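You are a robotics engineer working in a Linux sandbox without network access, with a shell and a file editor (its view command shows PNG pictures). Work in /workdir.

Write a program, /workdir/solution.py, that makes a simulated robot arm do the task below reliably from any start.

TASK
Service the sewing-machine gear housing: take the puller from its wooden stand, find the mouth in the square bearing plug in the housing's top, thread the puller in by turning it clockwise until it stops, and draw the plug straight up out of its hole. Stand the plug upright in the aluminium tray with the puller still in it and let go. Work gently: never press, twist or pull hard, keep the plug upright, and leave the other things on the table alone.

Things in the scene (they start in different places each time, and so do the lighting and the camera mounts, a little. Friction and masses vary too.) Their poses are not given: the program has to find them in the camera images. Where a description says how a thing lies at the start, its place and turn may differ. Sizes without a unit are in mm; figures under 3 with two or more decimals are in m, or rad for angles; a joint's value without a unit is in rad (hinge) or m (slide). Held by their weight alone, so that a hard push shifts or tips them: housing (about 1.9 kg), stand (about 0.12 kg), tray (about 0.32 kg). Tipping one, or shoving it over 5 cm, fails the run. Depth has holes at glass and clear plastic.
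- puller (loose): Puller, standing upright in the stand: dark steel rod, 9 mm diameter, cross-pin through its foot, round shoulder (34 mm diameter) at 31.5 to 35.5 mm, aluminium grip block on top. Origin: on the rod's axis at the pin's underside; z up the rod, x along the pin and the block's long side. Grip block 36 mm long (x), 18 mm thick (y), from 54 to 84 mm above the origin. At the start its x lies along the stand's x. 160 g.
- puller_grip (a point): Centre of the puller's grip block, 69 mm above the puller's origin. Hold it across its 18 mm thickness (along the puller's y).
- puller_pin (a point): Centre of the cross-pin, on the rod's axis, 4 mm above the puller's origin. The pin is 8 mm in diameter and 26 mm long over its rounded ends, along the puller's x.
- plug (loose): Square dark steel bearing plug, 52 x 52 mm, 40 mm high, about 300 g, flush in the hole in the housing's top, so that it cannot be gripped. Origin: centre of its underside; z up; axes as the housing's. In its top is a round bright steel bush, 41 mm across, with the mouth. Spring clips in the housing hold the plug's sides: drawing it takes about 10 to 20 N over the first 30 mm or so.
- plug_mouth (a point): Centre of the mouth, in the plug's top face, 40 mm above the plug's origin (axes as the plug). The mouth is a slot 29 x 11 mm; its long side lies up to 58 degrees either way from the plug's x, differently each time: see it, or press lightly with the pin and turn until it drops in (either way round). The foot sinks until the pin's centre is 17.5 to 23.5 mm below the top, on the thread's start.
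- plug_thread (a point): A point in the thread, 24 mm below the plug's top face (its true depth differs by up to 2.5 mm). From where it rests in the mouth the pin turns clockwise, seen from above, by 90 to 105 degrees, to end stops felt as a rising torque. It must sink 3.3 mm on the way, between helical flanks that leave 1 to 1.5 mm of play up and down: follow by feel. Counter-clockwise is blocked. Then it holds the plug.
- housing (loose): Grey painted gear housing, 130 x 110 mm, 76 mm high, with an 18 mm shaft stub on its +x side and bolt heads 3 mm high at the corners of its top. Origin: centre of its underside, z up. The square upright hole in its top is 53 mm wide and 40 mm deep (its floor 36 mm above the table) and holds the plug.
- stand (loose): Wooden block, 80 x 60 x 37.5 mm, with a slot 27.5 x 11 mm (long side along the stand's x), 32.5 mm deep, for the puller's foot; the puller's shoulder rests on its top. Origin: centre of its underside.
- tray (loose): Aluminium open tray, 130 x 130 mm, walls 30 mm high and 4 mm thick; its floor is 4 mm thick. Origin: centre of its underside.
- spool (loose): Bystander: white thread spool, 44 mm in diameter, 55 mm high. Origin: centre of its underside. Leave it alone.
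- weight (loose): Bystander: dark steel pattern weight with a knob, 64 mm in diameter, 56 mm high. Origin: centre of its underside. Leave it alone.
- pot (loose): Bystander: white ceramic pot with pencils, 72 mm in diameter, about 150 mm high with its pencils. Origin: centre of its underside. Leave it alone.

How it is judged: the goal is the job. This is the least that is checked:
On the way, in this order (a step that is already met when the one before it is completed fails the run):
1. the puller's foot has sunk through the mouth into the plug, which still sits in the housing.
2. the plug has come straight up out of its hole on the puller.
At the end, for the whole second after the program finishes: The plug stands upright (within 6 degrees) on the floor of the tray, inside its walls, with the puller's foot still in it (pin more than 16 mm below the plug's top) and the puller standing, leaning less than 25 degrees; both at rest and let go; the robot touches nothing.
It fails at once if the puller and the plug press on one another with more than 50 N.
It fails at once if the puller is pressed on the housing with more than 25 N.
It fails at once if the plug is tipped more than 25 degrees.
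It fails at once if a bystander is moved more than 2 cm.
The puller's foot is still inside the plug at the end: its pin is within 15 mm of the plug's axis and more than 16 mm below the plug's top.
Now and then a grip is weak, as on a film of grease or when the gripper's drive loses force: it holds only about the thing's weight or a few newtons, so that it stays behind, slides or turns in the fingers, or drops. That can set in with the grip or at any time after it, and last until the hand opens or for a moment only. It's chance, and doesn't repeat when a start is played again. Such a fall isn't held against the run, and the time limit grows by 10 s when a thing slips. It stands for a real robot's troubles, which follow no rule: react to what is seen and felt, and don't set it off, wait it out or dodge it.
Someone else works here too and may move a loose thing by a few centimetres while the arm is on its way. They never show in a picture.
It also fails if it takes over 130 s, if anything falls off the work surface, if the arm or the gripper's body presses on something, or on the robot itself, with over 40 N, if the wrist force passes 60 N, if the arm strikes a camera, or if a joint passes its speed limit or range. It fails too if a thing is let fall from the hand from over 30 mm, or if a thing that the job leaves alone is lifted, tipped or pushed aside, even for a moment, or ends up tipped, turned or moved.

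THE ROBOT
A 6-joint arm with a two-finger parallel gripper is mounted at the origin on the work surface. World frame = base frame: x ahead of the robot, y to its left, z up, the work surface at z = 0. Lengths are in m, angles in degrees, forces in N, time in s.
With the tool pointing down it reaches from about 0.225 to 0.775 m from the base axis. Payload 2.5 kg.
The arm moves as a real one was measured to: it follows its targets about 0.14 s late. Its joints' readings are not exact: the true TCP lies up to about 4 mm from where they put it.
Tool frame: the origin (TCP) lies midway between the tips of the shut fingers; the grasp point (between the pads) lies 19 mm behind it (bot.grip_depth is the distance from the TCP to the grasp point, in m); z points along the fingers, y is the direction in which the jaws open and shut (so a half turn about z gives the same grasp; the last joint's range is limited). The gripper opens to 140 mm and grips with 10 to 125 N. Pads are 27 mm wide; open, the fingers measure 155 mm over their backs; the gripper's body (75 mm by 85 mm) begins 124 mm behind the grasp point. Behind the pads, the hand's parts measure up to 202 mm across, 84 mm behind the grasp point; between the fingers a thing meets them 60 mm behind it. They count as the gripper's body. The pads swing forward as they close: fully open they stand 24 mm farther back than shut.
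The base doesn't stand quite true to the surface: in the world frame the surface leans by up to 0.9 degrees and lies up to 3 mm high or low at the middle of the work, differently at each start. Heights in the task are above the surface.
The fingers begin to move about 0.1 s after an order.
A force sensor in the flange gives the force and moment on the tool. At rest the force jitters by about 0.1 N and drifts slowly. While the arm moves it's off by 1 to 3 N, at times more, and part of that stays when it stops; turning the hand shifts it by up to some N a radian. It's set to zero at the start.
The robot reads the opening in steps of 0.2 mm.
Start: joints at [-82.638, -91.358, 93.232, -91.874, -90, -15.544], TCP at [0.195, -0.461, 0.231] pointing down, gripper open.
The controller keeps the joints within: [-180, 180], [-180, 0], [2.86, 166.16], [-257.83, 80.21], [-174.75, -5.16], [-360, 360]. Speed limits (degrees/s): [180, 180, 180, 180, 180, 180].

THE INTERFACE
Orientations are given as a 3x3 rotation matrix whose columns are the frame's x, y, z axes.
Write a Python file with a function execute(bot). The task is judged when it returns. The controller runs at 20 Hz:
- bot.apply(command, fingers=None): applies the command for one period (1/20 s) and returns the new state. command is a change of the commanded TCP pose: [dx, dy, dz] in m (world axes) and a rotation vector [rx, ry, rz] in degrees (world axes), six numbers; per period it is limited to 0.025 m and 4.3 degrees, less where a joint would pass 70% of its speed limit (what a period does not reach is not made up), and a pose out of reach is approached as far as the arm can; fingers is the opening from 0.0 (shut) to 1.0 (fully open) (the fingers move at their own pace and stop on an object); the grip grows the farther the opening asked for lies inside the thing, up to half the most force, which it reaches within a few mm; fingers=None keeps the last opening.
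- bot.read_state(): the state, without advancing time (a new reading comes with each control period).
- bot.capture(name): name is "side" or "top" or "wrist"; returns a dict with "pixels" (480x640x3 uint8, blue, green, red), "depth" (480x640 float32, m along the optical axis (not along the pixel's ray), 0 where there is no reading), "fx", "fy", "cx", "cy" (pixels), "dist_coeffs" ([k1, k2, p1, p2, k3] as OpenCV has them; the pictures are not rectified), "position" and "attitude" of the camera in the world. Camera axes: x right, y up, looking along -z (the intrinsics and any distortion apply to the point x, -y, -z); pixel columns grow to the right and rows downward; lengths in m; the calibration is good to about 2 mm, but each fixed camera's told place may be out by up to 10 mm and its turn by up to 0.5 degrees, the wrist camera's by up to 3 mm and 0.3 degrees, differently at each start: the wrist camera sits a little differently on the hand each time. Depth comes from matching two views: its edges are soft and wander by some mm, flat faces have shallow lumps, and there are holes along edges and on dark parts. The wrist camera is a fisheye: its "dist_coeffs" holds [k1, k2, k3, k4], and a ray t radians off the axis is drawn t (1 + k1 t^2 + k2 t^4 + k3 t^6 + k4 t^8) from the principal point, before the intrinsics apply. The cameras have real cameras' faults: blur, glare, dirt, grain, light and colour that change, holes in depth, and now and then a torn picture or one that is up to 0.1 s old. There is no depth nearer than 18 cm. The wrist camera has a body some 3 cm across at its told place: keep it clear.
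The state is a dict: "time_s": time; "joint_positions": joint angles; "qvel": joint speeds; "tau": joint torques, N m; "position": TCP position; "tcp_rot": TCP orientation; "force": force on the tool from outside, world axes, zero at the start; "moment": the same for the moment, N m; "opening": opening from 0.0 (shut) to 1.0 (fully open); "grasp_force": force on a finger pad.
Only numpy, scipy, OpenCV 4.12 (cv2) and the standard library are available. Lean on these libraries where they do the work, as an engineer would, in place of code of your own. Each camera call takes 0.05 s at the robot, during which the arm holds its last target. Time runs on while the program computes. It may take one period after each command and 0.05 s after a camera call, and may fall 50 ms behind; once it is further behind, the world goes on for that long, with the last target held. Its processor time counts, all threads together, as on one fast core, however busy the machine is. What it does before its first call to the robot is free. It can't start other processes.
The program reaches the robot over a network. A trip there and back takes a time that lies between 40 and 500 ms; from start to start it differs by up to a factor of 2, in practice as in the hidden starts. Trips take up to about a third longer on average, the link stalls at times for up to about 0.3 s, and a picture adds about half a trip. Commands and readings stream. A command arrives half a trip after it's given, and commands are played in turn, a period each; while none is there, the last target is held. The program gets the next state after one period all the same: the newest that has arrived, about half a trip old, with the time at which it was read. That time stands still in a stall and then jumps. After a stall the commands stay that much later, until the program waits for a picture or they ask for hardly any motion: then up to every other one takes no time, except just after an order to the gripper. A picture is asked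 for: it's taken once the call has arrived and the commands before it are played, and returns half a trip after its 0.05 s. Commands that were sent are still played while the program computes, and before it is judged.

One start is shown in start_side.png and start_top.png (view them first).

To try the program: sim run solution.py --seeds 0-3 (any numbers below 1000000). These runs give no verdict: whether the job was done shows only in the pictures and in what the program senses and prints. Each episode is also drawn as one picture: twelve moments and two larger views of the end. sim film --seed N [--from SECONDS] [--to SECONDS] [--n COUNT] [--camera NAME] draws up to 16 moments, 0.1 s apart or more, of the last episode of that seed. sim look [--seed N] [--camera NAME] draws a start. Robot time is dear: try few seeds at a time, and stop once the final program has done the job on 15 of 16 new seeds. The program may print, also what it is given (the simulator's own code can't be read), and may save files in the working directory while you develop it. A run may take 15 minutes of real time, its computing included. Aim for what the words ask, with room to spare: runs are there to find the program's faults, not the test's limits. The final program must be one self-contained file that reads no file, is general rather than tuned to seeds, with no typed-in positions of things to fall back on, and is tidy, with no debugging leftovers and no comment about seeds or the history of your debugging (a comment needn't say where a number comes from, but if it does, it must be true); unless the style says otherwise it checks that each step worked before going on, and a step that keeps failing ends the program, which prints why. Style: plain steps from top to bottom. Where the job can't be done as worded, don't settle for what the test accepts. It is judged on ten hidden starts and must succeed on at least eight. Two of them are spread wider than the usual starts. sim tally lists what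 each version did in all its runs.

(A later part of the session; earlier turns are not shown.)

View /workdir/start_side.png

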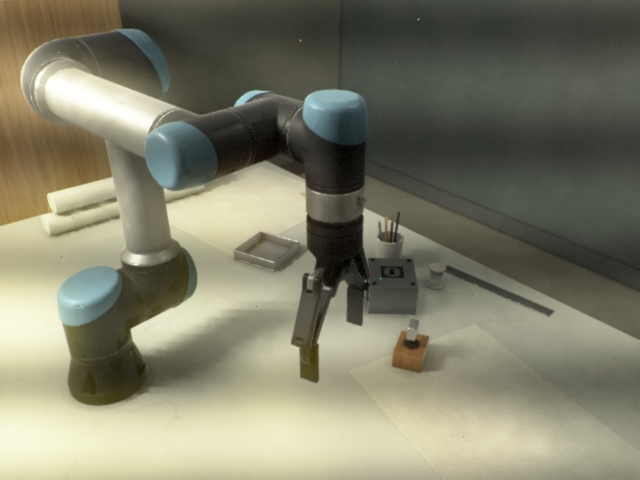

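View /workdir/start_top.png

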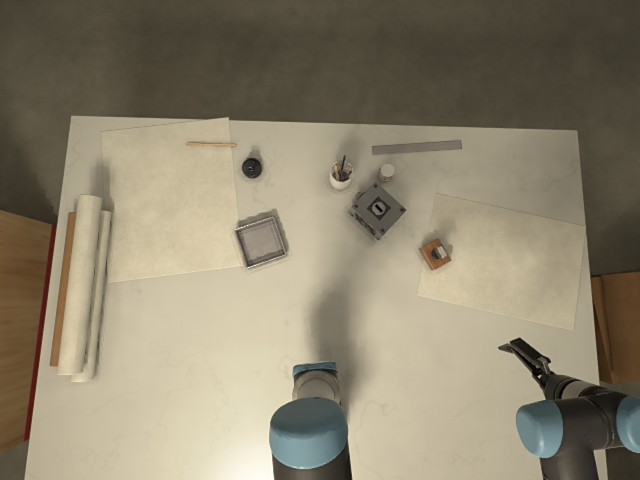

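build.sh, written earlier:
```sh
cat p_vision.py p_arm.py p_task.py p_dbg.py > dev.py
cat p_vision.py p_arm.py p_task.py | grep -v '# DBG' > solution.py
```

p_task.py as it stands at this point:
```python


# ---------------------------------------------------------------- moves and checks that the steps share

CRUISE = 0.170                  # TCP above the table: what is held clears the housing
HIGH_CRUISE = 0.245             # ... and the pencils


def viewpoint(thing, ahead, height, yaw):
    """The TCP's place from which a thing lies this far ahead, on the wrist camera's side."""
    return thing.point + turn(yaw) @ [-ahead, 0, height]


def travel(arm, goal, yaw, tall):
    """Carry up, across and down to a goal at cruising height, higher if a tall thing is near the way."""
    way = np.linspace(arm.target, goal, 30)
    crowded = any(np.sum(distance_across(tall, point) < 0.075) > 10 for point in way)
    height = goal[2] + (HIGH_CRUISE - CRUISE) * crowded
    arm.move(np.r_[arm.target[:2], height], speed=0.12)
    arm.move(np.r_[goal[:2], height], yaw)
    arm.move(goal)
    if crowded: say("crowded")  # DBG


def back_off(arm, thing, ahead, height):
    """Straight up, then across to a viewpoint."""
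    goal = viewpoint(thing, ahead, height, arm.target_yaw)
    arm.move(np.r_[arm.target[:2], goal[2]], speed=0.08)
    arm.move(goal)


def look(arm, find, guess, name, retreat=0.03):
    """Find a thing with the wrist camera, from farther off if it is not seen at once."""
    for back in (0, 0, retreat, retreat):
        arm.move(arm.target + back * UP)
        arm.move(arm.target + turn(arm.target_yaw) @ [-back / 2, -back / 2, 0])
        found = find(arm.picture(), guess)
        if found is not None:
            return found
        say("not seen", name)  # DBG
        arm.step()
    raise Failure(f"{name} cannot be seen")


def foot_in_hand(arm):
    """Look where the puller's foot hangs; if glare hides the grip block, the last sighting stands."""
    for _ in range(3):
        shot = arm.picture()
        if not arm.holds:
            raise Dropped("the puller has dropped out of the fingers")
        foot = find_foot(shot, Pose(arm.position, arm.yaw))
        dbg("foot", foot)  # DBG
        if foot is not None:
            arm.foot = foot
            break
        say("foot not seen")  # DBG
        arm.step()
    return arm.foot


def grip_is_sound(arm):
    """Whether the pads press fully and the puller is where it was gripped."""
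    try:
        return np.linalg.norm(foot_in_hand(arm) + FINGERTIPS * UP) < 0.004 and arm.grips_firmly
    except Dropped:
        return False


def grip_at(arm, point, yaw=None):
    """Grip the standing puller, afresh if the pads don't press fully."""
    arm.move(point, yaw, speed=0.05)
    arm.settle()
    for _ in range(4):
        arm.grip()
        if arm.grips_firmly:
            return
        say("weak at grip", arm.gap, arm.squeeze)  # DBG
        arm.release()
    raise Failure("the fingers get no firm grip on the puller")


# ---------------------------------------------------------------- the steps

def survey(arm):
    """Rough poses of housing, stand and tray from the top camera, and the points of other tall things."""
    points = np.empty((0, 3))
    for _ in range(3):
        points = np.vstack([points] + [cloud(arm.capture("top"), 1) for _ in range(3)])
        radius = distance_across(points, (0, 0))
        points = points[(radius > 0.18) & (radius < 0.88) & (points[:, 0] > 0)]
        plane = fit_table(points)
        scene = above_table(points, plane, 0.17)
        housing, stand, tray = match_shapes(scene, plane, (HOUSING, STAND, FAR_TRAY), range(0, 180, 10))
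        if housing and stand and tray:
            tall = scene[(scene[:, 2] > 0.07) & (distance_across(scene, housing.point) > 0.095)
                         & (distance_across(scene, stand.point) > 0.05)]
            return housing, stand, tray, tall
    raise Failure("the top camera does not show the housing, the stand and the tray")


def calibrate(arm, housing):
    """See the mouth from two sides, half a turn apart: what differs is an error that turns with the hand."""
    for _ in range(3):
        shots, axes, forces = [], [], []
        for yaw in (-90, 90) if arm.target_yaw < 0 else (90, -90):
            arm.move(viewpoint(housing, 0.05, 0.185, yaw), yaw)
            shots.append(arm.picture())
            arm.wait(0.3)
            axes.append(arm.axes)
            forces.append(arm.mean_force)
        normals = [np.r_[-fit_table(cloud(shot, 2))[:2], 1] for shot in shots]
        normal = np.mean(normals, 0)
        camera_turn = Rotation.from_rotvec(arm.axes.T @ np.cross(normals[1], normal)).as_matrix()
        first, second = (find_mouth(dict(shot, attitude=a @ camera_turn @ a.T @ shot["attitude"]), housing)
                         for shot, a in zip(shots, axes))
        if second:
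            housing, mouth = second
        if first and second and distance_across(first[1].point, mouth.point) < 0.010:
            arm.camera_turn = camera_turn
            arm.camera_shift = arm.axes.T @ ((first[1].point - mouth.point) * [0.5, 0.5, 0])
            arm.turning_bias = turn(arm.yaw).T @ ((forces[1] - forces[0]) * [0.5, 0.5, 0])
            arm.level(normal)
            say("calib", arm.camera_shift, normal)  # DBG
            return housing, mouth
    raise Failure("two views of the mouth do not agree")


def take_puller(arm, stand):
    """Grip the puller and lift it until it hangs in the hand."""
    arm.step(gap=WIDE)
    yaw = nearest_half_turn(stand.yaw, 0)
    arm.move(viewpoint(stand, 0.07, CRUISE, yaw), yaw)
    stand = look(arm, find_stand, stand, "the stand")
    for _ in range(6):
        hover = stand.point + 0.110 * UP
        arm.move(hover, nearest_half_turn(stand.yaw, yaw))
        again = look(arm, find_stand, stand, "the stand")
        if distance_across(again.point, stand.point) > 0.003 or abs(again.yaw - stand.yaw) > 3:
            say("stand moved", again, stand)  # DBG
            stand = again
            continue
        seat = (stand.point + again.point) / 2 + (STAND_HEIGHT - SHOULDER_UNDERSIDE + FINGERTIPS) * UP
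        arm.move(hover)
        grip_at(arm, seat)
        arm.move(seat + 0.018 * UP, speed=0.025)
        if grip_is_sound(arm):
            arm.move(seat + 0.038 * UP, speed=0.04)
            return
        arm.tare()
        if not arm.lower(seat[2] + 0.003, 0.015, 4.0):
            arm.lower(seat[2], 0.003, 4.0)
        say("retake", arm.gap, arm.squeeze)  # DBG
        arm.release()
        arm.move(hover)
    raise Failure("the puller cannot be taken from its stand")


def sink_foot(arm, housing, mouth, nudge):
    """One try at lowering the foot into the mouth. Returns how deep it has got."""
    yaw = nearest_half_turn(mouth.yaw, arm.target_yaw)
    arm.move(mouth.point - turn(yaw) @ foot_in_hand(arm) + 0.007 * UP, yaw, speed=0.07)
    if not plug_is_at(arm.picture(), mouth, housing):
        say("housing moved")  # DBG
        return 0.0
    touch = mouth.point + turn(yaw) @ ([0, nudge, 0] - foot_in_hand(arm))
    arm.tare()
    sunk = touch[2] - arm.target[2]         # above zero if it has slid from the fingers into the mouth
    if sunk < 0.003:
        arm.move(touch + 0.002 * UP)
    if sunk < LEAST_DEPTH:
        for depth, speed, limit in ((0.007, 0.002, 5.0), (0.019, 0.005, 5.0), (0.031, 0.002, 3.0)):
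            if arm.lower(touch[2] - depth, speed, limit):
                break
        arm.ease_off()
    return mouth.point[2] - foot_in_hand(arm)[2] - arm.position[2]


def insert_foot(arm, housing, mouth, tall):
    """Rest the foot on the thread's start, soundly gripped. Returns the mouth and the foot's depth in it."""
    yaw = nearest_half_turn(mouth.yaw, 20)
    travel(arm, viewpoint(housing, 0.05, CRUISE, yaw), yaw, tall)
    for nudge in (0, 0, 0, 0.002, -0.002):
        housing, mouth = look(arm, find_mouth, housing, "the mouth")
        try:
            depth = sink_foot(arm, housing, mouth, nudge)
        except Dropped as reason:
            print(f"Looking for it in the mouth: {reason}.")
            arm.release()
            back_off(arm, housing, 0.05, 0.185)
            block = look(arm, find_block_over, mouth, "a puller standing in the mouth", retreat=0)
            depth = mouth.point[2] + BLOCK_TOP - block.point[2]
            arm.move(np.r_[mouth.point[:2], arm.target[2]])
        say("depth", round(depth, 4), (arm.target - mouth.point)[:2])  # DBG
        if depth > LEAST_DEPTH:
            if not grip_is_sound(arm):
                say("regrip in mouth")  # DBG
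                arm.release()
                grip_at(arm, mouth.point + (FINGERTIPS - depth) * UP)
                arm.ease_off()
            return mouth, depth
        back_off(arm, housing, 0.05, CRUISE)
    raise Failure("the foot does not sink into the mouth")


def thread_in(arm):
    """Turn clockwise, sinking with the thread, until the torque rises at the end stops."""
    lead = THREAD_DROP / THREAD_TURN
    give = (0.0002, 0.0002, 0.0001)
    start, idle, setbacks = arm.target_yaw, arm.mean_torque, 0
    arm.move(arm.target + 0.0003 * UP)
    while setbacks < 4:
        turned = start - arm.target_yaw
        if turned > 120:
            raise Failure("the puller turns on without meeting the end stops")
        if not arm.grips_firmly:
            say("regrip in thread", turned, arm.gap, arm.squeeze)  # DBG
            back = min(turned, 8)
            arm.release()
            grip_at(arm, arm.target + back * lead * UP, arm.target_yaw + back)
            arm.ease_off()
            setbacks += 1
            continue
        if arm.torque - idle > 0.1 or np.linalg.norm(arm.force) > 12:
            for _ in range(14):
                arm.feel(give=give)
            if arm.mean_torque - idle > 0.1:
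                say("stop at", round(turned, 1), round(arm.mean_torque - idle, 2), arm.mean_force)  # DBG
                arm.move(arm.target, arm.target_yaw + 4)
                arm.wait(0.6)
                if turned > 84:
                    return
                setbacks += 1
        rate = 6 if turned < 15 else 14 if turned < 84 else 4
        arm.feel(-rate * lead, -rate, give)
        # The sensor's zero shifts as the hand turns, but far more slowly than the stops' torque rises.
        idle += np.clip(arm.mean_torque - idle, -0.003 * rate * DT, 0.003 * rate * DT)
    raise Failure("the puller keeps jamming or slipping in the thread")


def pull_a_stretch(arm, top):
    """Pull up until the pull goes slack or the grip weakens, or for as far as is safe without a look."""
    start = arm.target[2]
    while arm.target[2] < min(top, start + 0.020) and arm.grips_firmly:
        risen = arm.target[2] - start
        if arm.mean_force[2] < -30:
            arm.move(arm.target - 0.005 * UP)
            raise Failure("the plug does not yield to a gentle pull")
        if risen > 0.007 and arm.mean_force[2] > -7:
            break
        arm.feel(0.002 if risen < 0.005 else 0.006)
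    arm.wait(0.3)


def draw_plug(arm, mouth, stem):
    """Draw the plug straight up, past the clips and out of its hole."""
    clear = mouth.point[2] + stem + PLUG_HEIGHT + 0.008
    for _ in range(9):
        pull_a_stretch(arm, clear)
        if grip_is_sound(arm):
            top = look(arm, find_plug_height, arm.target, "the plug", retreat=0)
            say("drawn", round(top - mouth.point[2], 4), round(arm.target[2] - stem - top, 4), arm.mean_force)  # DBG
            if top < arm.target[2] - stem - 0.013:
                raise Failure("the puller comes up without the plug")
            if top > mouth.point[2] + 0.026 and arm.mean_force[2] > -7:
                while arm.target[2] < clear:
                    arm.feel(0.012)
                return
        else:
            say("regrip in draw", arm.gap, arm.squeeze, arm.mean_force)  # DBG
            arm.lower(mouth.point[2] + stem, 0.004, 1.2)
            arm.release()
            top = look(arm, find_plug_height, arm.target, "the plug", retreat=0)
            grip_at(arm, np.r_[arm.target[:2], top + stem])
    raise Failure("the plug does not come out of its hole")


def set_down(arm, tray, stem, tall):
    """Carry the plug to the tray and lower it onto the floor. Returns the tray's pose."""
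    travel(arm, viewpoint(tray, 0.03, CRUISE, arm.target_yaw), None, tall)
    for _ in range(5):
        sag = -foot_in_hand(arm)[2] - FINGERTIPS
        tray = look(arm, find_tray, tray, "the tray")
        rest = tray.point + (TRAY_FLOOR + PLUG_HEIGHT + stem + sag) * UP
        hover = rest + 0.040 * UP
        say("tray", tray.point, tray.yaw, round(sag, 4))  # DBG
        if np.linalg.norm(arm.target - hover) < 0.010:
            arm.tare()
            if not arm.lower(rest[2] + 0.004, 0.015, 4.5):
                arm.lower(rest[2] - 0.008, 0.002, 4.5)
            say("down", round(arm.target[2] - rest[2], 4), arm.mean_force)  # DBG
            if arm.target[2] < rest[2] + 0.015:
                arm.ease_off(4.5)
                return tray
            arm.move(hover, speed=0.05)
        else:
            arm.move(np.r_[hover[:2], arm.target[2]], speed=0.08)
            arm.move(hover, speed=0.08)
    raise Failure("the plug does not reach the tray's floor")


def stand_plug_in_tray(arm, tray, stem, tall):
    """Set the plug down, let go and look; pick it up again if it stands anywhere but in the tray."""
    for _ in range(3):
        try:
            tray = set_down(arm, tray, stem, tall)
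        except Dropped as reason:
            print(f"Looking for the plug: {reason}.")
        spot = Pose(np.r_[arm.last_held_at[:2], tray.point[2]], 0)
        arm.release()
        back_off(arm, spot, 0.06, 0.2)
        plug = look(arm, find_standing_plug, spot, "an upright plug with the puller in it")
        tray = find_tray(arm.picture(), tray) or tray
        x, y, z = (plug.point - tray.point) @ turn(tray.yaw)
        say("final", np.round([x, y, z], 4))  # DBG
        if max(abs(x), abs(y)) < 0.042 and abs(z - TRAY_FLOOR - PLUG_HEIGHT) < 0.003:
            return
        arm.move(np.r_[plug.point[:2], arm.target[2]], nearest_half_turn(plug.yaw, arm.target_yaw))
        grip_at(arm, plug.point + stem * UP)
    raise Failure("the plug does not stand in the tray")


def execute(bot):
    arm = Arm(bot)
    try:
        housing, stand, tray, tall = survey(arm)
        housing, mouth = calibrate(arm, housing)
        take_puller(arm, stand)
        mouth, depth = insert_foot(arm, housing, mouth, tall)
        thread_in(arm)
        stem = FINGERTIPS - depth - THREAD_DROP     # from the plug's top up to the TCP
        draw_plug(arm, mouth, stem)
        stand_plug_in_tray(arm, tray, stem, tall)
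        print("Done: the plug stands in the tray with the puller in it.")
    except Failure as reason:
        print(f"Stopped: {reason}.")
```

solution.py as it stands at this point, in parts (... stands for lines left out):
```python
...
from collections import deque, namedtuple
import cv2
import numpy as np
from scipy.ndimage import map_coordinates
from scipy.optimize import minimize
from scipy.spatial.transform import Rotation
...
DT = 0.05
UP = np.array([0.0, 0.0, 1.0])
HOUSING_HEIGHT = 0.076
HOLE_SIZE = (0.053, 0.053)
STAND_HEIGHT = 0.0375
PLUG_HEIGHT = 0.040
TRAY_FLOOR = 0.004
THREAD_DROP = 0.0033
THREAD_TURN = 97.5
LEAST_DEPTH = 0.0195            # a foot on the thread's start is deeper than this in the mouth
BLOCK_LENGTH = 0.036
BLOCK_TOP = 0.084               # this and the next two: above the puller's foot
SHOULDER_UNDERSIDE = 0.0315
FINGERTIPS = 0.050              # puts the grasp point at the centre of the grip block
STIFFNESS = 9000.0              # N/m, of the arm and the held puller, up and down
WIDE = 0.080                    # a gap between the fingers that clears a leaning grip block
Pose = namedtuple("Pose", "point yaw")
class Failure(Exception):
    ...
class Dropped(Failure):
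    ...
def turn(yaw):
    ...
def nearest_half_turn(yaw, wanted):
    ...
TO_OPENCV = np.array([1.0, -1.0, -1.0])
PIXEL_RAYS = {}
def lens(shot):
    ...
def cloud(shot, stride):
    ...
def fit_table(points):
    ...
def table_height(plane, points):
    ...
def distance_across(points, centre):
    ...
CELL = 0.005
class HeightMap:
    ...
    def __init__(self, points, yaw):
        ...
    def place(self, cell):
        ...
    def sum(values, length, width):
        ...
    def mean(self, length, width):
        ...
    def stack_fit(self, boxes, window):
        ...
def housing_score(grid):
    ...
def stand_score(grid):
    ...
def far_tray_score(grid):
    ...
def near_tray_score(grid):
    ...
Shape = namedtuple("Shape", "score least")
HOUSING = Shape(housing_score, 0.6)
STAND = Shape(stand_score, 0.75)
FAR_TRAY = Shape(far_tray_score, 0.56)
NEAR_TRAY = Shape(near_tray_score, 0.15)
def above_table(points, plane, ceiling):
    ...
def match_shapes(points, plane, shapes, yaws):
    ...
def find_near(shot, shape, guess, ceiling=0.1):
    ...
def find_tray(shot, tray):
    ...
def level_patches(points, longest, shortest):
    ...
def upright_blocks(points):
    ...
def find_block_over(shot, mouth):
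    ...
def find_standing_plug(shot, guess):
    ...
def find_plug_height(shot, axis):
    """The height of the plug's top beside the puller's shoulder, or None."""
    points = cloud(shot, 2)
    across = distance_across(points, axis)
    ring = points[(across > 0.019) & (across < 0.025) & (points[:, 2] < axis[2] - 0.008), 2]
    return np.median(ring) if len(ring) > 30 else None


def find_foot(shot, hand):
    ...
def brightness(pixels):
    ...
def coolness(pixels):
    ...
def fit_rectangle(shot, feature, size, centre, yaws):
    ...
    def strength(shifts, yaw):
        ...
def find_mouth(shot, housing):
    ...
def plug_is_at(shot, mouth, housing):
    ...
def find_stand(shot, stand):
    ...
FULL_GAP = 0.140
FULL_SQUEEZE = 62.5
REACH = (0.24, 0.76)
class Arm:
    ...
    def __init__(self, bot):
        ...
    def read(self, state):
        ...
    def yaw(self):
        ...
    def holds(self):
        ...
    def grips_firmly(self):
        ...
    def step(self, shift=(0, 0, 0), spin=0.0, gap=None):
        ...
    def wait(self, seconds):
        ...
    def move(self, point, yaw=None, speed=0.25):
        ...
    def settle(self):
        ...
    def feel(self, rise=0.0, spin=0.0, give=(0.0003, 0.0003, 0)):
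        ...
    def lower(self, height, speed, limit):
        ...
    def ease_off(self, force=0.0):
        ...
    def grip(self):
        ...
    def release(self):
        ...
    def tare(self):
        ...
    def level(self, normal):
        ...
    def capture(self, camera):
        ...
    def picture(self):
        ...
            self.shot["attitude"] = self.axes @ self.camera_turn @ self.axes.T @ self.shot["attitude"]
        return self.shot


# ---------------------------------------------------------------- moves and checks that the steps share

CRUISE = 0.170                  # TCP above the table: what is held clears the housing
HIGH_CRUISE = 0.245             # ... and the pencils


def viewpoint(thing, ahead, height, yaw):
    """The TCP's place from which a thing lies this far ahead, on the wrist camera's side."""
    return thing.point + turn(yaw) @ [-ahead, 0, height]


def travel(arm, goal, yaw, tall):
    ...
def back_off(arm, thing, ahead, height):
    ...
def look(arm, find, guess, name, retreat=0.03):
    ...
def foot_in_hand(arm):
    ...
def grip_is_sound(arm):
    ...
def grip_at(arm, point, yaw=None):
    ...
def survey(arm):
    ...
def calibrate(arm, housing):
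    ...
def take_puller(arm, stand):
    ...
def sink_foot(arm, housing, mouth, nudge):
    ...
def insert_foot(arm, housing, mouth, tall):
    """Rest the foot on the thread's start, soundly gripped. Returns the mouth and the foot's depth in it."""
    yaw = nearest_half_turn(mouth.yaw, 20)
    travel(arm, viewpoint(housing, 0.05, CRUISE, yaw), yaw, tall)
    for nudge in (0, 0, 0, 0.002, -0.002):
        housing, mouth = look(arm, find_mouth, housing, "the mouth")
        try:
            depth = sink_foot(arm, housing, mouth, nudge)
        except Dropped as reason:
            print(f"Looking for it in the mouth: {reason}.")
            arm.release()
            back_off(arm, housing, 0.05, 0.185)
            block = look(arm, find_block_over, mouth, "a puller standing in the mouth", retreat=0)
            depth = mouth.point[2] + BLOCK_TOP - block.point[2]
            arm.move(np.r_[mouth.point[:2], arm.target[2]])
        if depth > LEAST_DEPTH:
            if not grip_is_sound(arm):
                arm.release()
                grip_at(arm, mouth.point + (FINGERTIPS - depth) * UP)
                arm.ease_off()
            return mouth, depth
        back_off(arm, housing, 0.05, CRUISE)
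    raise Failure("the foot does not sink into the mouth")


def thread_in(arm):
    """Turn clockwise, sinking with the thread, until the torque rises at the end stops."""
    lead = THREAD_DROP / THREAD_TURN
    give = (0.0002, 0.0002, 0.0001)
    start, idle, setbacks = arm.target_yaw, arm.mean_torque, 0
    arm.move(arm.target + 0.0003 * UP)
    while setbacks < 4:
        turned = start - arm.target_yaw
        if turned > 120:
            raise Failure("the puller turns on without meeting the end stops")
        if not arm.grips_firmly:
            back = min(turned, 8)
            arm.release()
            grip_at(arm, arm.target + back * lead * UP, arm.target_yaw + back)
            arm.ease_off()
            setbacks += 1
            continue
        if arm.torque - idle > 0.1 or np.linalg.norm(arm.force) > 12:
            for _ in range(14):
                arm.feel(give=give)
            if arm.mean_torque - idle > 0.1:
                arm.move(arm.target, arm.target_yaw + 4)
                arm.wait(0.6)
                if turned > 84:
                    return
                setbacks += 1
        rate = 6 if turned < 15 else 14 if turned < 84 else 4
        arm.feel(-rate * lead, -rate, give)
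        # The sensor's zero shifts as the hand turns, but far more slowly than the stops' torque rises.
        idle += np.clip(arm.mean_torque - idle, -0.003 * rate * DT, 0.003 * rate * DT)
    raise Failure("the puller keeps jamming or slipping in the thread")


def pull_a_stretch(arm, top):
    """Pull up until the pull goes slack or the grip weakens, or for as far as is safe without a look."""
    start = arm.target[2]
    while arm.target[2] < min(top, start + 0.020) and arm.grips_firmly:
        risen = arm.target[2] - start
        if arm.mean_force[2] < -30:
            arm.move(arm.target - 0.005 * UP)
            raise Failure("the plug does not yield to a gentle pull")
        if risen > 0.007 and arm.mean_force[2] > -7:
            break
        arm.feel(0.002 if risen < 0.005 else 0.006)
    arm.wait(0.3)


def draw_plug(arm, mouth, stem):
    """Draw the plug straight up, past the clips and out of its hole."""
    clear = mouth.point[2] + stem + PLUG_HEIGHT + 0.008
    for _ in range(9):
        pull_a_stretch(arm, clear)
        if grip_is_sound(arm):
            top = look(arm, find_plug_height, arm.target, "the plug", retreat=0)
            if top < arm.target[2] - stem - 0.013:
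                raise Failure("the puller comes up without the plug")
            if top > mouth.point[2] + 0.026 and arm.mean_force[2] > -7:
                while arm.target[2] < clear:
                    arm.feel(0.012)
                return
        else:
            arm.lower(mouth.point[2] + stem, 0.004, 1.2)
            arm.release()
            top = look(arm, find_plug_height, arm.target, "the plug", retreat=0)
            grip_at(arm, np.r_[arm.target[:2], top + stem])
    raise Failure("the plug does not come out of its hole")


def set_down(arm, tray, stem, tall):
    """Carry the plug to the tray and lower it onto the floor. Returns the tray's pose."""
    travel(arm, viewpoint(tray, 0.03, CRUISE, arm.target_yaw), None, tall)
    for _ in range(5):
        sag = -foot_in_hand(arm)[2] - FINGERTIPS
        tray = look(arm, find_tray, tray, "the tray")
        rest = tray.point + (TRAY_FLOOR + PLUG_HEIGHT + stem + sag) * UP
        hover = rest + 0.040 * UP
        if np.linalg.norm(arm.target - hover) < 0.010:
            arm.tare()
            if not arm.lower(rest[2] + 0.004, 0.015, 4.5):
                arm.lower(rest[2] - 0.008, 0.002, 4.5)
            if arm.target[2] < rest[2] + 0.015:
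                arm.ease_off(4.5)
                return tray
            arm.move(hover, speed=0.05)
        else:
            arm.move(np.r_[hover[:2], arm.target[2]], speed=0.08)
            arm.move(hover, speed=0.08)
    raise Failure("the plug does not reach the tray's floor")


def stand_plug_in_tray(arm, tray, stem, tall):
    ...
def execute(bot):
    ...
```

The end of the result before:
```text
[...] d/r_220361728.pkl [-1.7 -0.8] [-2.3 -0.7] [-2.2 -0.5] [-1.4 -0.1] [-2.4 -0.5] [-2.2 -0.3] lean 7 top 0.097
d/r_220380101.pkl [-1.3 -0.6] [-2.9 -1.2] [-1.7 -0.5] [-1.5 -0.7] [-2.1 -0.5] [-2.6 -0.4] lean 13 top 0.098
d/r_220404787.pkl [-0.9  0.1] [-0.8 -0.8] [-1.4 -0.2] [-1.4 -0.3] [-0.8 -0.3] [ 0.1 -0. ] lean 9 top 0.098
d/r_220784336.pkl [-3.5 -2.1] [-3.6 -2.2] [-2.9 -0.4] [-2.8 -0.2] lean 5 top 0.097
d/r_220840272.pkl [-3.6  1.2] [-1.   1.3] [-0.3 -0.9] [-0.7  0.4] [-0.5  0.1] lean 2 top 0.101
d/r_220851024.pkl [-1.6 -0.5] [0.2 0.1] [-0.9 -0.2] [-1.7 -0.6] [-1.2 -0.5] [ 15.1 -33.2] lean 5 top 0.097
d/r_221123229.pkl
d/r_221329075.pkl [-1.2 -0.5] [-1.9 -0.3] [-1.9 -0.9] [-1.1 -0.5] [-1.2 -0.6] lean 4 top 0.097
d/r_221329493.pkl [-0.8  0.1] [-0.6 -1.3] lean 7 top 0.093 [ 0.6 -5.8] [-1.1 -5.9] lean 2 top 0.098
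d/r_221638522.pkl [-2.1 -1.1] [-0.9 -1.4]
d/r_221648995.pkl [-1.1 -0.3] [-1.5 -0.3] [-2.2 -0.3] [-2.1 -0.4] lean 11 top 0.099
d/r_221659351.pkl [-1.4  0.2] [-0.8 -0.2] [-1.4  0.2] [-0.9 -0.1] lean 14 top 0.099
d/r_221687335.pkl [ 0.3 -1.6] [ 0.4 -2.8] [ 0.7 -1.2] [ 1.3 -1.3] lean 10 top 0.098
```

```bash
cd /workdir; python3 - <<'E'
def rep(s,a,b):
    assert a in s,a
    return s.replace(a,b)
s=open('p_task.py').read()
s=rep(s,'''            arm.lower(mouth.point[2] + stem, 0.004, 1.2)
''','''            arm.lower(min(arm.target[2] - 0.003, clips + stem), 0.004, 1.2)
''')
s=rep(s,"top > mouth.point[2] + 0.026 and","top > clips and")
s=rep(s,"    clear = mouth.point[2]","    clips = mouth.point[2] + 0.026          # the clips carry a plug whose top is lower than this\n    clear = mouth.point[2]")
s=rep(s,"rest[2] + 0.004, 0.015","rest[2] + 0.006, 0.015")
s=rep(s,'''                setbacks += 1
        rate =''','''                setbacks += 1
            elif np.linalg.norm(arm.mean_force) > 12:
                setbacks += 1
        rate =''')
for tag,msg in (('say("weak at grip"','The grip is weak: gripping afresh.'),('say("retake"','The puller slips at the stand: gripping afresh.'),
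  ('say("regrip in mouth"','The puller has slipped on its way in: gripping afresh.'),('say("regrip in thread"','The grip weakens while threading: gripping afresh.'),
  ('say("regrip in draw"','The puller slips while drawing: gripping afresh.')):
    i=s.index(tag);ind=s[s.rindex('\n',0,i)+1:i]
    s=s[:i]+'print("%s")\n'%msg+ind+s[i:]
s=rep(s,'''                if turned > 84:
''','''                if turned > 84:
                    print(f"End stops felt after {turned:.0f} degrees.")
''')
s=rep(s,'''        back_off(arm, housing, 0.05, CRUISE)
''','''        print("The foot has not gone in: looking for the mouth again.")
        back_off(arm, housing, 0.05, CRUISE)
''')
s=s.replace("arm.mean_force[2] > -7","-arm.mean_force[2] < SLACK")
s=rep(s,"def pull_a_stretch","def pull_a_stretch")
s=rep(s,'''HIGH_CRUISE = 0.245             # ... and the pencils
''','''HIGH_CRUISE = 0.245             # ... and the pencils
SLACK = 7.0                     # a pull between the plug's weight and the clips' hold
''')
open('p_task.py','w').write(s)
s=open('p_vision.py').read()
s=rep(s,"< axis[2] - 0.008)","< axis[2])")
open('p_vision.py','w').write(s)
E
sh build.sh; sed -n '/--- the arm/,$p' solution.py; wc solution.py; awk 'length>110' solution.py
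rm -f d/lock*; (cat dev.py p_inject.py; cat <<'E'
_CASES=[[('pull_a',8.3,.0186,99,True)],[('pull_a',9.2,.0179,99,False)]]
E
) > inj.py; time sim run inj.py --seeds 20-21
```

```text
# ---------------------------------------------------------------- the arm

FULL_GAP = 0.140
FULL_SQUEEZE = 62.5
REACH = (0.24, 0.76)


class Arm:
    """The robot with its tool pointing down, in a frame that level() turns true to the table."""

    def __init__(self, bot):
        self.bot = bot
        self.frame = np.eye(3)
        self.camera_turn = np.eye(3)        # corrections to the wrist camera's mount, tool axes
        self.camera_shift = np.zeros(3)
        self.turning_bias = np.zeros(3)     # the part of the force's error that turns with the hand
        self.zero = np.zeros(4)
        self.readings = deque(maxlen=6)     # force and the torque about the vertical
        self.first_squeeze = 0.0            # the pads' force as the fingers closed
        self.foot = None                    # where the held puller's foot was last seen, from the TCP
        self.last_held_at = None
        self.shot = None
        self.time = -np.inf
        self.read(bot.read_state())
        self.target, self.target_yaw = self.position, self.heading

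    def read(self, state):
        self.fresh, self.time = state["time_s"] > self.time, state["time_s"]
        self.position = self.frame.T @ state["position"]
        self.axes = self.frame.T @ state["tcp_rot"]
        self.heading = np.degrees(np.arctan2(self.axes[1, 0], self.axes[0, 0]))
        self.gap = state["opening"] * FULL_GAP
        self.squeeze = state["grasp_force"]
        if self.holds:
            self.last_held_at = self.position
        force = self.frame.T @ state["force"] - turn(self.heading) @ self.turning_bias
        self.readings.append(np.r_[force, self.frame[:, 2] @ state["moment"]])
        latest, mean = self.readings[-1] - self.zero, np.mean(self.readings, 0) - self.zero
        self.force, self.torque = latest[:3], latest[3]
        self.mean_force, self.mean_torque = mean[:3], mean[3]

    @property
    def yaw(self):
        return nearest_half_turn(self.heading, self.target_yaw)

    @property
    def holds(self):
        return 0.012 < self.gap < 0.024

    @property
    def grips_firmly(self):
        return 0.014 < self.gap < 0.019 and self.squeeze > max(35, 0.87 * self.first_squeeze)

    def step(self, shift=(0, 0, 0), spin=0.0, gap=None):
        self.target, self.target_yaw = self.target + shift, self.target_yaw + spin
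        self.shot = None
        command = np.r_[self.frame @ shift, self.frame[:, 2] * spin]
        self.read(self.bot.apply(command, None if gap is None else gap / FULL_GAP))

    def wait(self, seconds):
        for _ in range(round(seconds / DT)):
            self.step()

    def move(self, point, yaw=None, speed=0.25):
        """Straight to a pose within reach, easing in and out."""
        radius = distance_across(point, (0, 0))
        point = np.r_[point[:2] * np.clip(radius, *REACH) / radius, point[2]]
        shift, spin = point - self.target, 0 if yaw is None else yaw - self.target_yaw
        length = np.linalg.norm(shift)
        if length < 1e-6 and spin == 0:
            return
        swing = np.degrees(np.arctan2(point[1], point[0]) - np.arctan2(self.target[1], self.target[0]))
        seconds = max(length / speed, np.sqrt(5 * length), abs(spin) / 52, abs(spin - swing) / 60, 0.2)
        for share in -np.diff(np.cos(np.linspace(0, np.pi, int(seconds / DT) + 2))) / 2:
            self.step(shift * share, spin * share)

    def settle(self):
        """Wait until the readings show the arm at rest at its target."""
        for _ in range(40):
            before = self.position
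            self.step()
            if (self.fresh and np.linalg.norm(self.position - before) < 0.0003
                    and np.linalg.norm(self.position - self.target) < 0.0035
                    and abs(self.yaw - self.target_yaw) < 0.3):
                return

    def feel(self, rise=0.0, spin=0.0, give=(0.0003, 0.0003, 0)):
        """One period at the given speeds, giving way to forces; stands still while the link stalls."""
        push = self.force - np.clip(self.force, -1.5, 1.5)
        velocity = np.clip(push * give, -0.002, 0.002) + rise * UP
        self.step(velocity * DT * self.fresh, spin * DT * self.fresh)

    def lower(self, height, speed, limit):
        """Lower the puller to a height; True if a lasting force over the limit, or its loss, ends that."""
        while self.target[2] > height:
            if self.force[2] > 4 * limit or not self.holds:
                self.move(np.r_[self.target[:2], self.position[2]])
                self.wait(0.6)
                return True
            if self.force[2] > limit:
                for _ in range(14):
                    self.feel()
                if self.mean_force[2] > limit:
                    return True
            self.feel(-speed if self.grips_firmly else -min(speed, 0.005))
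        return False

    def ease_off(self, force=0.0):
        """Rise until only this much of the upward force is left."""
        self.move(self.target + max(self.mean_force[2] - force, 0) / STIFFNESS * UP)
        self.wait(0.5)

    def grip(self):
        self.first_squeeze, self.foot = 0.0, -FINGERTIPS * UP
        for gap in np.r_[np.arange(self.gap, 0.028, -0.003), np.arange(0.028, 0.008, -0.0015), 0]:
            self.step(gap=gap)
        for _ in range(30):
            if self.grips_firmly:
                break
            self.step()
        for _ in range(6):
            self.step()
            self.first_squeeze = max(self.first_squeeze, min(self.squeeze, FULL_SQUEEZE))

    def release(self):
        """Open slowly: a threaded puller leans over, and the finger lets it down."""
        for gap in np.r_[np.arange(self.gap, WIDE, 0.0025), WIDE]:
            self.step(gap=gap)
        for _ in range(40):
            if self.gap > WIDE - 0.005:
                return
            self.step()
        raise Failure("the fingers do not open")

    def tare(self):
        self.wait(0.3)
        self.zero = np.mean(self.readings, 0)
        self.step()

    def level(self, normal):
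        """Set the tool, and the frame of all later poses, square to the table."""
        lean = np.cross(UP, normal / np.linalg.norm(normal))
        for _ in range(4):
            self.bot.apply(np.r_[0, 0, 0, np.degrees(lean) / 4])
        self.frame = Rotation.from_rotvec(lean).as_matrix()
        self.target = self.frame.T @ self.target
        self.step()

    def capture(self, camera):
        shot = self.bot.capture(camera)
        self.read(self.bot.read_state())
        return dict(shot, position=self.frame.T @ shot["position"], attitude=self.frame.T @ shot["attitude"])

    def picture(self):
        """A wrist picture taken at rest; it serves until the next command."""
        if self.shot is None:
            self.settle()
            self.shot = self.capture("wrist")
            self.shot["position"] += self.axes @ self.camera_shift
            self.shot["attitude"] = self.axes @ self.camera_turn @ self.axes.T @ self.shot["attitude"]
        return self.shot


# ---------------------------------------------------------------- moves and checks that the steps share

CRUISE = 0.170                  # TCP above the table: what is held clears the housing
HIGH_CRUISE = 0.245             # ... and the pencils
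SLACK = 7.0                     # a pull between the plug's weight and the clips' hold


def viewpoint(thing, ahead, height, yaw):
    """The TCP's place from which a thing lies this far ahead, on the wrist camera's side."""
    return thing.point + turn(yaw) @ [-ahead, 0, height]


def travel(arm, goal, yaw, tall):
    """Carry up, across and down to a goal at cruising height, higher if a tall thing is near the way."""
    way = np.linspace(arm.target, goal, 30)
    crowded = any(np.sum(distance_across(tall, point) < 0.075) > 10 for point in way)
    height = goal[2] + (HIGH_CRUISE - CRUISE) * crowded
    arm.move(np.r_[arm.target[:2], height], speed=0.12)
    arm.move(np.r_[goal[:2], height], yaw)
    arm.move(goal)


def back_off(arm, thing, ahead, height):
    """Straight up, then across to a viewpoint."""
    goal = viewpoint(thing, ahead, height, arm.target_yaw)
    arm.move(np.r_[arm.target[:2], goal[2]], speed=0.08)
    arm.move(goal)


def look(arm, find, guess, name, retreat=0.03):
    """Find a thing with the wrist camera, from farther off if it is not seen at once."""
    for back in (0, 0, retreat, retreat):
        arm.move(arm.target + back * UP)
        arm.move(arm.target + turn(arm.target_yaw) @ [-back / 2, -back / 2, 0])
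        found = find(arm.picture(), guess)
        if found is not None:
            return found
        arm.step()
    raise Failure(f"{name} cannot be seen")


def foot_in_hand(arm):
    """Look where the puller's foot hangs; if glare hides the grip block, the last sighting stands."""
    for _ in range(3):
        shot = arm.picture()
        if not arm.holds:
            raise Dropped("the puller has dropped out of the fingers")
        foot = find_foot(shot, Pose(arm.position, arm.yaw))
        if foot is not None:
            arm.foot = foot
            break
        arm.step()
    return arm.foot


def grip_is_sound(arm):
    """Whether the pads press fully and the puller is where it was gripped."""
    try:
        return np.linalg.norm(foot_in_hand(arm) + FINGERTIPS * UP) < 0.004 and arm.grips_firmly
    except Dropped:
        return False


def grip_at(arm, point, yaw=None):
    """Grip the standing puller, afresh if the pads don't press fully."""
    arm.move(point, yaw, speed=0.05)
    arm.settle()
    for _ in range(4):
        arm.grip()
        if arm.grips_firmly:
            return
        print("The grip is weak: gripping afresh.")
        arm.release()
    raise Failure("the fingers get no firm grip on the puller")


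# ---------------------------------------------------------------- the steps

def survey(arm):
    """Rough poses of housing, stand and tray from the top camera, and the points of other tall things."""
    points = np.empty((0, 3))
    for _ in range(3):
        points = np.vstack([points] + [cloud(arm.capture("top"), 1) for _ in range(3)])
        radius = distance_across(points, (0, 0))
        points = points[(radius > 0.18) & (radius < 0.88) & (points[:, 0] > 0)]
        plane = fit_table(points)
        scene = above_table(points, plane, 0.17)
        housing, stand, tray = match_shapes(scene, plane, (HOUSING, STAND, FAR_TRAY), range(0, 180, 10))
        if housing and stand and tray:
            tall = scene[(scene[:, 2] > 0.07) & (distance_across(scene, housing.point) > 0.095)
                         & (distance_across(scene, stand.point) > 0.05)]
            return housing, stand, tray, tall
    raise Failure("the top camera does not show the housing, the stand and the tray")


def calibrate(arm, housing):
    """See the mouth from two sides, half a turn apart: what differs is an error that turns with the hand."""
    for _ in range(3):
        shots, axes, forces = [], [], []
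        for yaw in (-90, 90) if arm.target_yaw < 0 else (90, -90):
            arm.move(viewpoint(housing, 0.05, 0.185, yaw), yaw)
            shots.append(arm.picture())
            arm.wait(0.3)
            axes.append(arm.axes)
            forces.append(arm.mean_force)
        normals = [np.r_[-fit_table(cloud(shot, 2))[:2], 1] for shot in shots]
        normal = np.mean(normals, 0)
        camera_turn = Rotation.from_rotvec(arm.axes.T @ np.cross(normals[1], normal)).as_matrix()
        first, second = (find_mouth(dict(shot, attitude=a @ camera_turn @ a.T @ shot["attitude"]), housing)
                         for shot, a in zip(shots, axes))
        if second:
            housing, mouth = second
        if first and second and distance_across(first[1].point, mouth.point) < 0.010:
            arm.camera_turn = camera_turn
            arm.camera_shift = arm.axes.T @ ((first[1].point - mouth.point) * [0.5, 0.5, 0])
            arm.turning_bias = turn(arm.yaw).T @ ((forces[1] - forces[0]) * [0.5, 0.5, 0])
            arm.level(normal)
            return housing, mouth
    raise Failure("two views of the mouth do not agree")


def take_puller(arm, stand):
    """Grip the puller and lift it until it hangs in the hand."""
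    arm.step(gap=WIDE)
    yaw = nearest_half_turn(stand.yaw, 0)
    arm.move(viewpoint(stand, 0.07, CRUISE, yaw), yaw)
    stand = look(arm, find_stand, stand, "the stand")
    for _ in range(6):
        hover = stand.point + 0.110 * UP
        arm.move(hover, nearest_half_turn(stand.yaw, yaw))
        again = look(arm, find_stand, stand, "the stand")
        if distance_across(again.point, stand.point) > 0.003 or abs(again.yaw - stand.yaw) > 3:
            stand = again
            continue
        seat = (stand.point + again.point) / 2 + (STAND_HEIGHT - SHOULDER_UNDERSIDE + FINGERTIPS) * UP
        arm.move(hover)
        grip_at(arm, seat)
        arm.move(seat + 0.018 * UP, speed=0.025)
        if grip_is_sound(arm):
            arm.move(seat + 0.038 * UP, speed=0.04)
            return
        arm.tare()
        if not arm.lower(seat[2] + 0.003, 0.015, 4.0):
            arm.lower(seat[2], 0.003, 4.0)
        print("The puller slips at the stand: gripping afresh.")
        arm.release()
        arm.move(hover)
    raise Failure("the puller cannot be taken from its stand")


def sink_foot(arm, housing, mouth, nudge):
    """One try at lowering the foot into the mouth. Returns how deep it has got."""
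    yaw = nearest_half_turn(mouth.yaw, arm.target_yaw)
    arm.move(mouth.point - turn(yaw) @ foot_in_hand(arm) + 0.007 * UP, yaw, speed=0.07)
    if not plug_is_at(arm.picture(), mouth, housing):
        return 0.0
    touch = mouth.point + turn(yaw) @ ([0, nudge, 0] - foot_in_hand(arm))
    arm.tare()
    sunk = touch[2] - arm.target[2]         # above zero if it has slid from the fingers into the mouth
    if sunk < 0.003:
        arm.move(touch + 0.002 * UP)
    if sunk < LEAST_DEPTH:
        for depth, speed, limit in ((0.007, 0.002, 5.0), (0.019, 0.005, 5.0), (0.031, 0.002, 3.0)):
            if arm.lower(touch[2] - depth, speed, limit):
                break
        arm.ease_off()
    return mouth.point[2] - foot_in_hand(arm)[2] - arm.position[2]


def insert_foot(arm, housing, mouth, tall):
    """Rest the foot on the thread's start, soundly gripped. Returns the mouth and the foot's depth in it."""
    yaw = nearest_half_turn(mouth.yaw, 20)
    travel(arm, viewpoint(housing, 0.05, CRUISE, yaw), yaw, tall)
    for nudge in (0, 0, 0, 0.002, -0.002):
        housing, mouth = look(arm, find_mouth, housing, "the mouth")
        try:
            depth = sink_foot(arm, housing, mouth, nudge)
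        except Dropped as reason:
            print(f"Looking for it in the mouth: {reason}.")
            arm.release()
            back_off(arm, housing, 0.05, 0.185)
            block = look(arm, find_block_over, mouth, "a puller standing in the mouth", retreat=0)
            depth = mouth.point[2] + BLOCK_TOP - block.point[2]
            arm.move(np.r_[mouth.point[:2], arm.target[2]])
        if depth > LEAST_DEPTH:
            if not grip_is_sound(arm):
                print("The puller has slipped on its way in: gripping afresh.")
                arm.release()
                grip_at(arm, mouth.point + (FINGERTIPS - depth) * UP)
                arm.ease_off()
            return mouth, depth
        print("The foot has not gone in: looking for the mouth again.")
        back_off(arm, housing, 0.05, CRUISE)
    raise Failure("the foot does not sink into the mouth")


def thread_in(arm):
    """Turn clockwise, sinking with the thread, until the torque rises at the end stops."""
    lead = THREAD_DROP / THREAD_TURN
    give = (0.0002, 0.0002, 0.0001)
    start, idle, setbacks = arm.target_yaw, arm.mean_torque, 0
    arm.move(arm.target + 0.0003 * UP)
    while setbacks < 4:
        turned = start - arm.target_yaw
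        if turned > 120:
            raise Failure("the puller turns on without meeting the end stops")
        if not arm.grips_firmly:
            print("The grip weakens while threading: gripping afresh.")
            back = min(turned, 8)
            arm.release()
            grip_at(arm, arm.target + back * lead * UP, arm.target_yaw + back)
            arm.ease_off()
            setbacks += 1
            continue
        if arm.torque - idle > 0.1 or np.linalg.norm(arm.force) > 12:
            for _ in range(14):
                arm.feel(give=give)
            if arm.mean_torque - idle > 0.1:
                arm.move(arm.target, arm.target_yaw + 4)
                arm.wait(0.6)
                if turned > 84:
                    print(f"End stops felt after {turned:.0f} degrees.")
                    return
                setbacks += 1
            elif np.linalg.norm(arm.mean_force) > 12:
                setbacks += 1
        rate = 6 if turned < 15 else 14 if turned < 84 else 4
        arm.feel(-rate * lead, -rate, give)
        # The sensor's zero shifts as the hand turns, but far more slowly than the stops' torque rises.
        idle += np.clip(arm.mean_torque - idle, -0.003 * rate * DT, 0.003 * rate * DT)
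    raise Failure("the puller keeps jamming or slipping in the thread")


def pull_a_stretch(arm, top):
    """Pull up until the pull goes slack or the grip weakens, or for as far as is safe without a look."""
    start = arm.target[2]
    while arm.target[2] < min(top, start + 0.020) and arm.grips_firmly:
        risen = arm.target[2] - start
        if arm.mean_force[2] < -30:
            arm.move(arm.target - 0.005 * UP)
            raise Failure("the plug does not yield to a gentle pull")
        if risen > 0.007 and -arm.mean_force[2] < SLACK:
            break
        arm.feel(0.002 if risen < 0.005 else 0.006)
    arm.wait(0.3)


def draw_plug(arm, mouth, stem):
    """Draw the plug straight up, past the clips and out of its hole."""
    clips = mouth.point[2] + 0.026          # the clips carry a plug whose top is lower than this
    clear = mouth.point[2] + stem + PLUG_HEIGHT + 0.008
    for _ in range(9):
        pull_a_stretch(arm, clear)
        if grip_is_sound(arm):
            top = look(arm, find_plug_height, arm.target, "the plug", retreat=0)
            if top < arm.target[2] - stem - 0.013:
                raise Failure("the puller comes up without the plug")
            if top > clips and -arm.mean_force[2] < SLACK:
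                while arm.target[2] < clear:
                    arm.feel(0.012)
                return
        else:
            print("The puller slips while drawing: gripping afresh.")
            arm.lower(min(arm.target[2] - 0.003, clips + stem), 0.004, 1.2)
            arm.release()
            top = look(arm, find_plug_height, arm.target, "the plug", retreat=0)
            grip_at(arm, np.r_[arm.target[:2], top + stem])
    raise Failure("the plug does not come out of its hole")


def set_down(arm, tray, stem, tall):
    """Carry the plug to the tray and lower it onto the floor. Returns the tray's pose."""
    travel(arm, viewpoint(tray, 0.03, CRUISE, arm.target_yaw), None, tall)
    for _ in range(5):
        sag = -foot_in_hand(arm)[2] - FINGERTIPS
        tray = look(arm, find_tray, tray, "the tray")
        rest = tray.point + (TRAY_FLOOR + PLUG_HEIGHT + stem + sag) * UP
        hover = rest + 0.040 * UP
        if np.linalg.norm(arm.target - hover) < 0.010:
            arm.tare()
            if not arm.lower(rest[2] + 0.006, 0.015, 4.5):
                arm.lower(rest[2] - 0.008, 0.002, 4.5)
            if arm.target[2] < rest[2] + 0.015:
                arm.ease_off(4.5)
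                return tray
            arm.move(hover, speed=0.05)
        else:
            arm.move(np.r_[hover[:2], arm.target[2]], speed=0.08)
            arm.move(hover, speed=0.08)
    raise Failure("the plug does not reach the tray's floor")


def stand_plug_in_tray(arm, tray, stem, tall):
    """Set the plug down, let go and look; pick it up again if it stands anywhere but in the tray."""
    for _ in range(3):
        try:
            tray = set_down(arm, tray, stem, tall)
        except Dropped as reason:
            print(f"Looking for the plug: {reason}.")
        spot = Pose(np.r_[arm.last_held_at[:2], tray.point[2]], 0)
        arm.release()
        back_off(arm, spot, 0.06, 0.2)
        plug = look(arm, find_standing_plug, spot, "an upright plug with the puller in it")
        tray = find_tray(arm.picture(), tray) or tray
        x, y, z = (plug.point - tray.point) @ turn(tray.yaw)
        if max(abs(x), abs(y)) < 0.042 and abs(z - TRAY_FLOOR - PLUG_HEIGHT) < 0.003:
            return
        arm.move(np.r_[plug.point[:2], arm.target[2]], nearest_half_turn(plug.yaw, arm.target_yaw))
        grip_at(arm, plug.point + stem * UP)
    raise Failure("the plug does not stand in the tray")


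def execute(bot):
    arm = Arm(bot)
    try:
        housing, stand, tray, tall = survey(arm)
        housing, mouth = calibrate(arm, housing)
        take_puller(arm, stand)
        mouth, depth = insert_foot(arm, housing, mouth, tall)
        thread_in(arm)
        stem = FINGERTIPS - depth - THREAD_DROP     # from the plug's top up to the TCP
        draw_plug(arm, mouth, stem)
        stand_plug_in_tray(arm, tray, stem, tall)
        print("Done: the plug stands in the tray with the puller in it.")
    except Failure as reason:
        print(f"Stopped: {reason}.")
  847  4400 36771 solution.py
seed 20: stopped at 28.13 s: the force at the wrist passed 60 N (28.13 s, 0.66 s of it while the program computed)
  peaks (forces smoothed over 0.04 s; joint_speed as a share of its limit): {'wrist_N': 60.24, 'joint_speed': 0.48}; upsets: ['tray was moved 26 mm at 4.5 s']
  printed:
    10.9 calib [-0.0007 -0.0012 -0.    ] [-0.0138  0.0114  1.    ]
    The grip is weak: gripping afresh.
    20.4 weak at grip 0.017765000000000003 7.054510116577148
    LOG d/r_221826493.pkl t 27.95
seed 21: ran (96.51 s, 0.99 s of it while the program computed)
  peaks (forces smoothed over 0.04 s; joint_speed as a share of its limit): {'wrist_N': 17.0, 'joint_speed': 0.51}
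  printed:
    10.8 calib [-0.0007 -0.0006 -0.    ] [0.0077 0.0091 1.    ]
    41.1 depth 0.0274 [-0.  0.]
    54.7 stop at 102.8 0.23 [0.54   0.7046 1.9569]
    End stops felt after 103 degrees.
    61.0 drawn 0.0163 0.0054 [  1.5905   0.7025 -15.7715]
    65.3 INJECT ('pull_a', 9.2, 0.0179, 99, False)
    The puller slips while drawing: gripping afresh.
    66.0 regrip in draw 0.017952 1.8085585534572601 [ 0.4074  1.1081 -1.3071]
    76.5 drawn 0.0323 0.0027 [ 0.4754  0.8188 -3.8872]
    80.2 tray [ 0.4381 -0.2027  0.0094] 170 -0.0006
    82.5 tray [ 0.4348 -0.2045  0.0092] 165 -0.0006
    89.3 down -0.0002 [-2.0431  1.2168 12.7813]
    94.6 final [ 0.0005 -0.      0.0436]
    Done: the plug stands in the tray with the puller in it.
    LOG d/r_222064607.pkl t 94.5917
seed 20 drawn, picture: /workdir/pics/film_28_20.png
seed 21 drawn, picture: /workdir/pics/film_28_21.png
2 run

real	5m36.489s
user	0m0.056s
sys	0m0.024s
```

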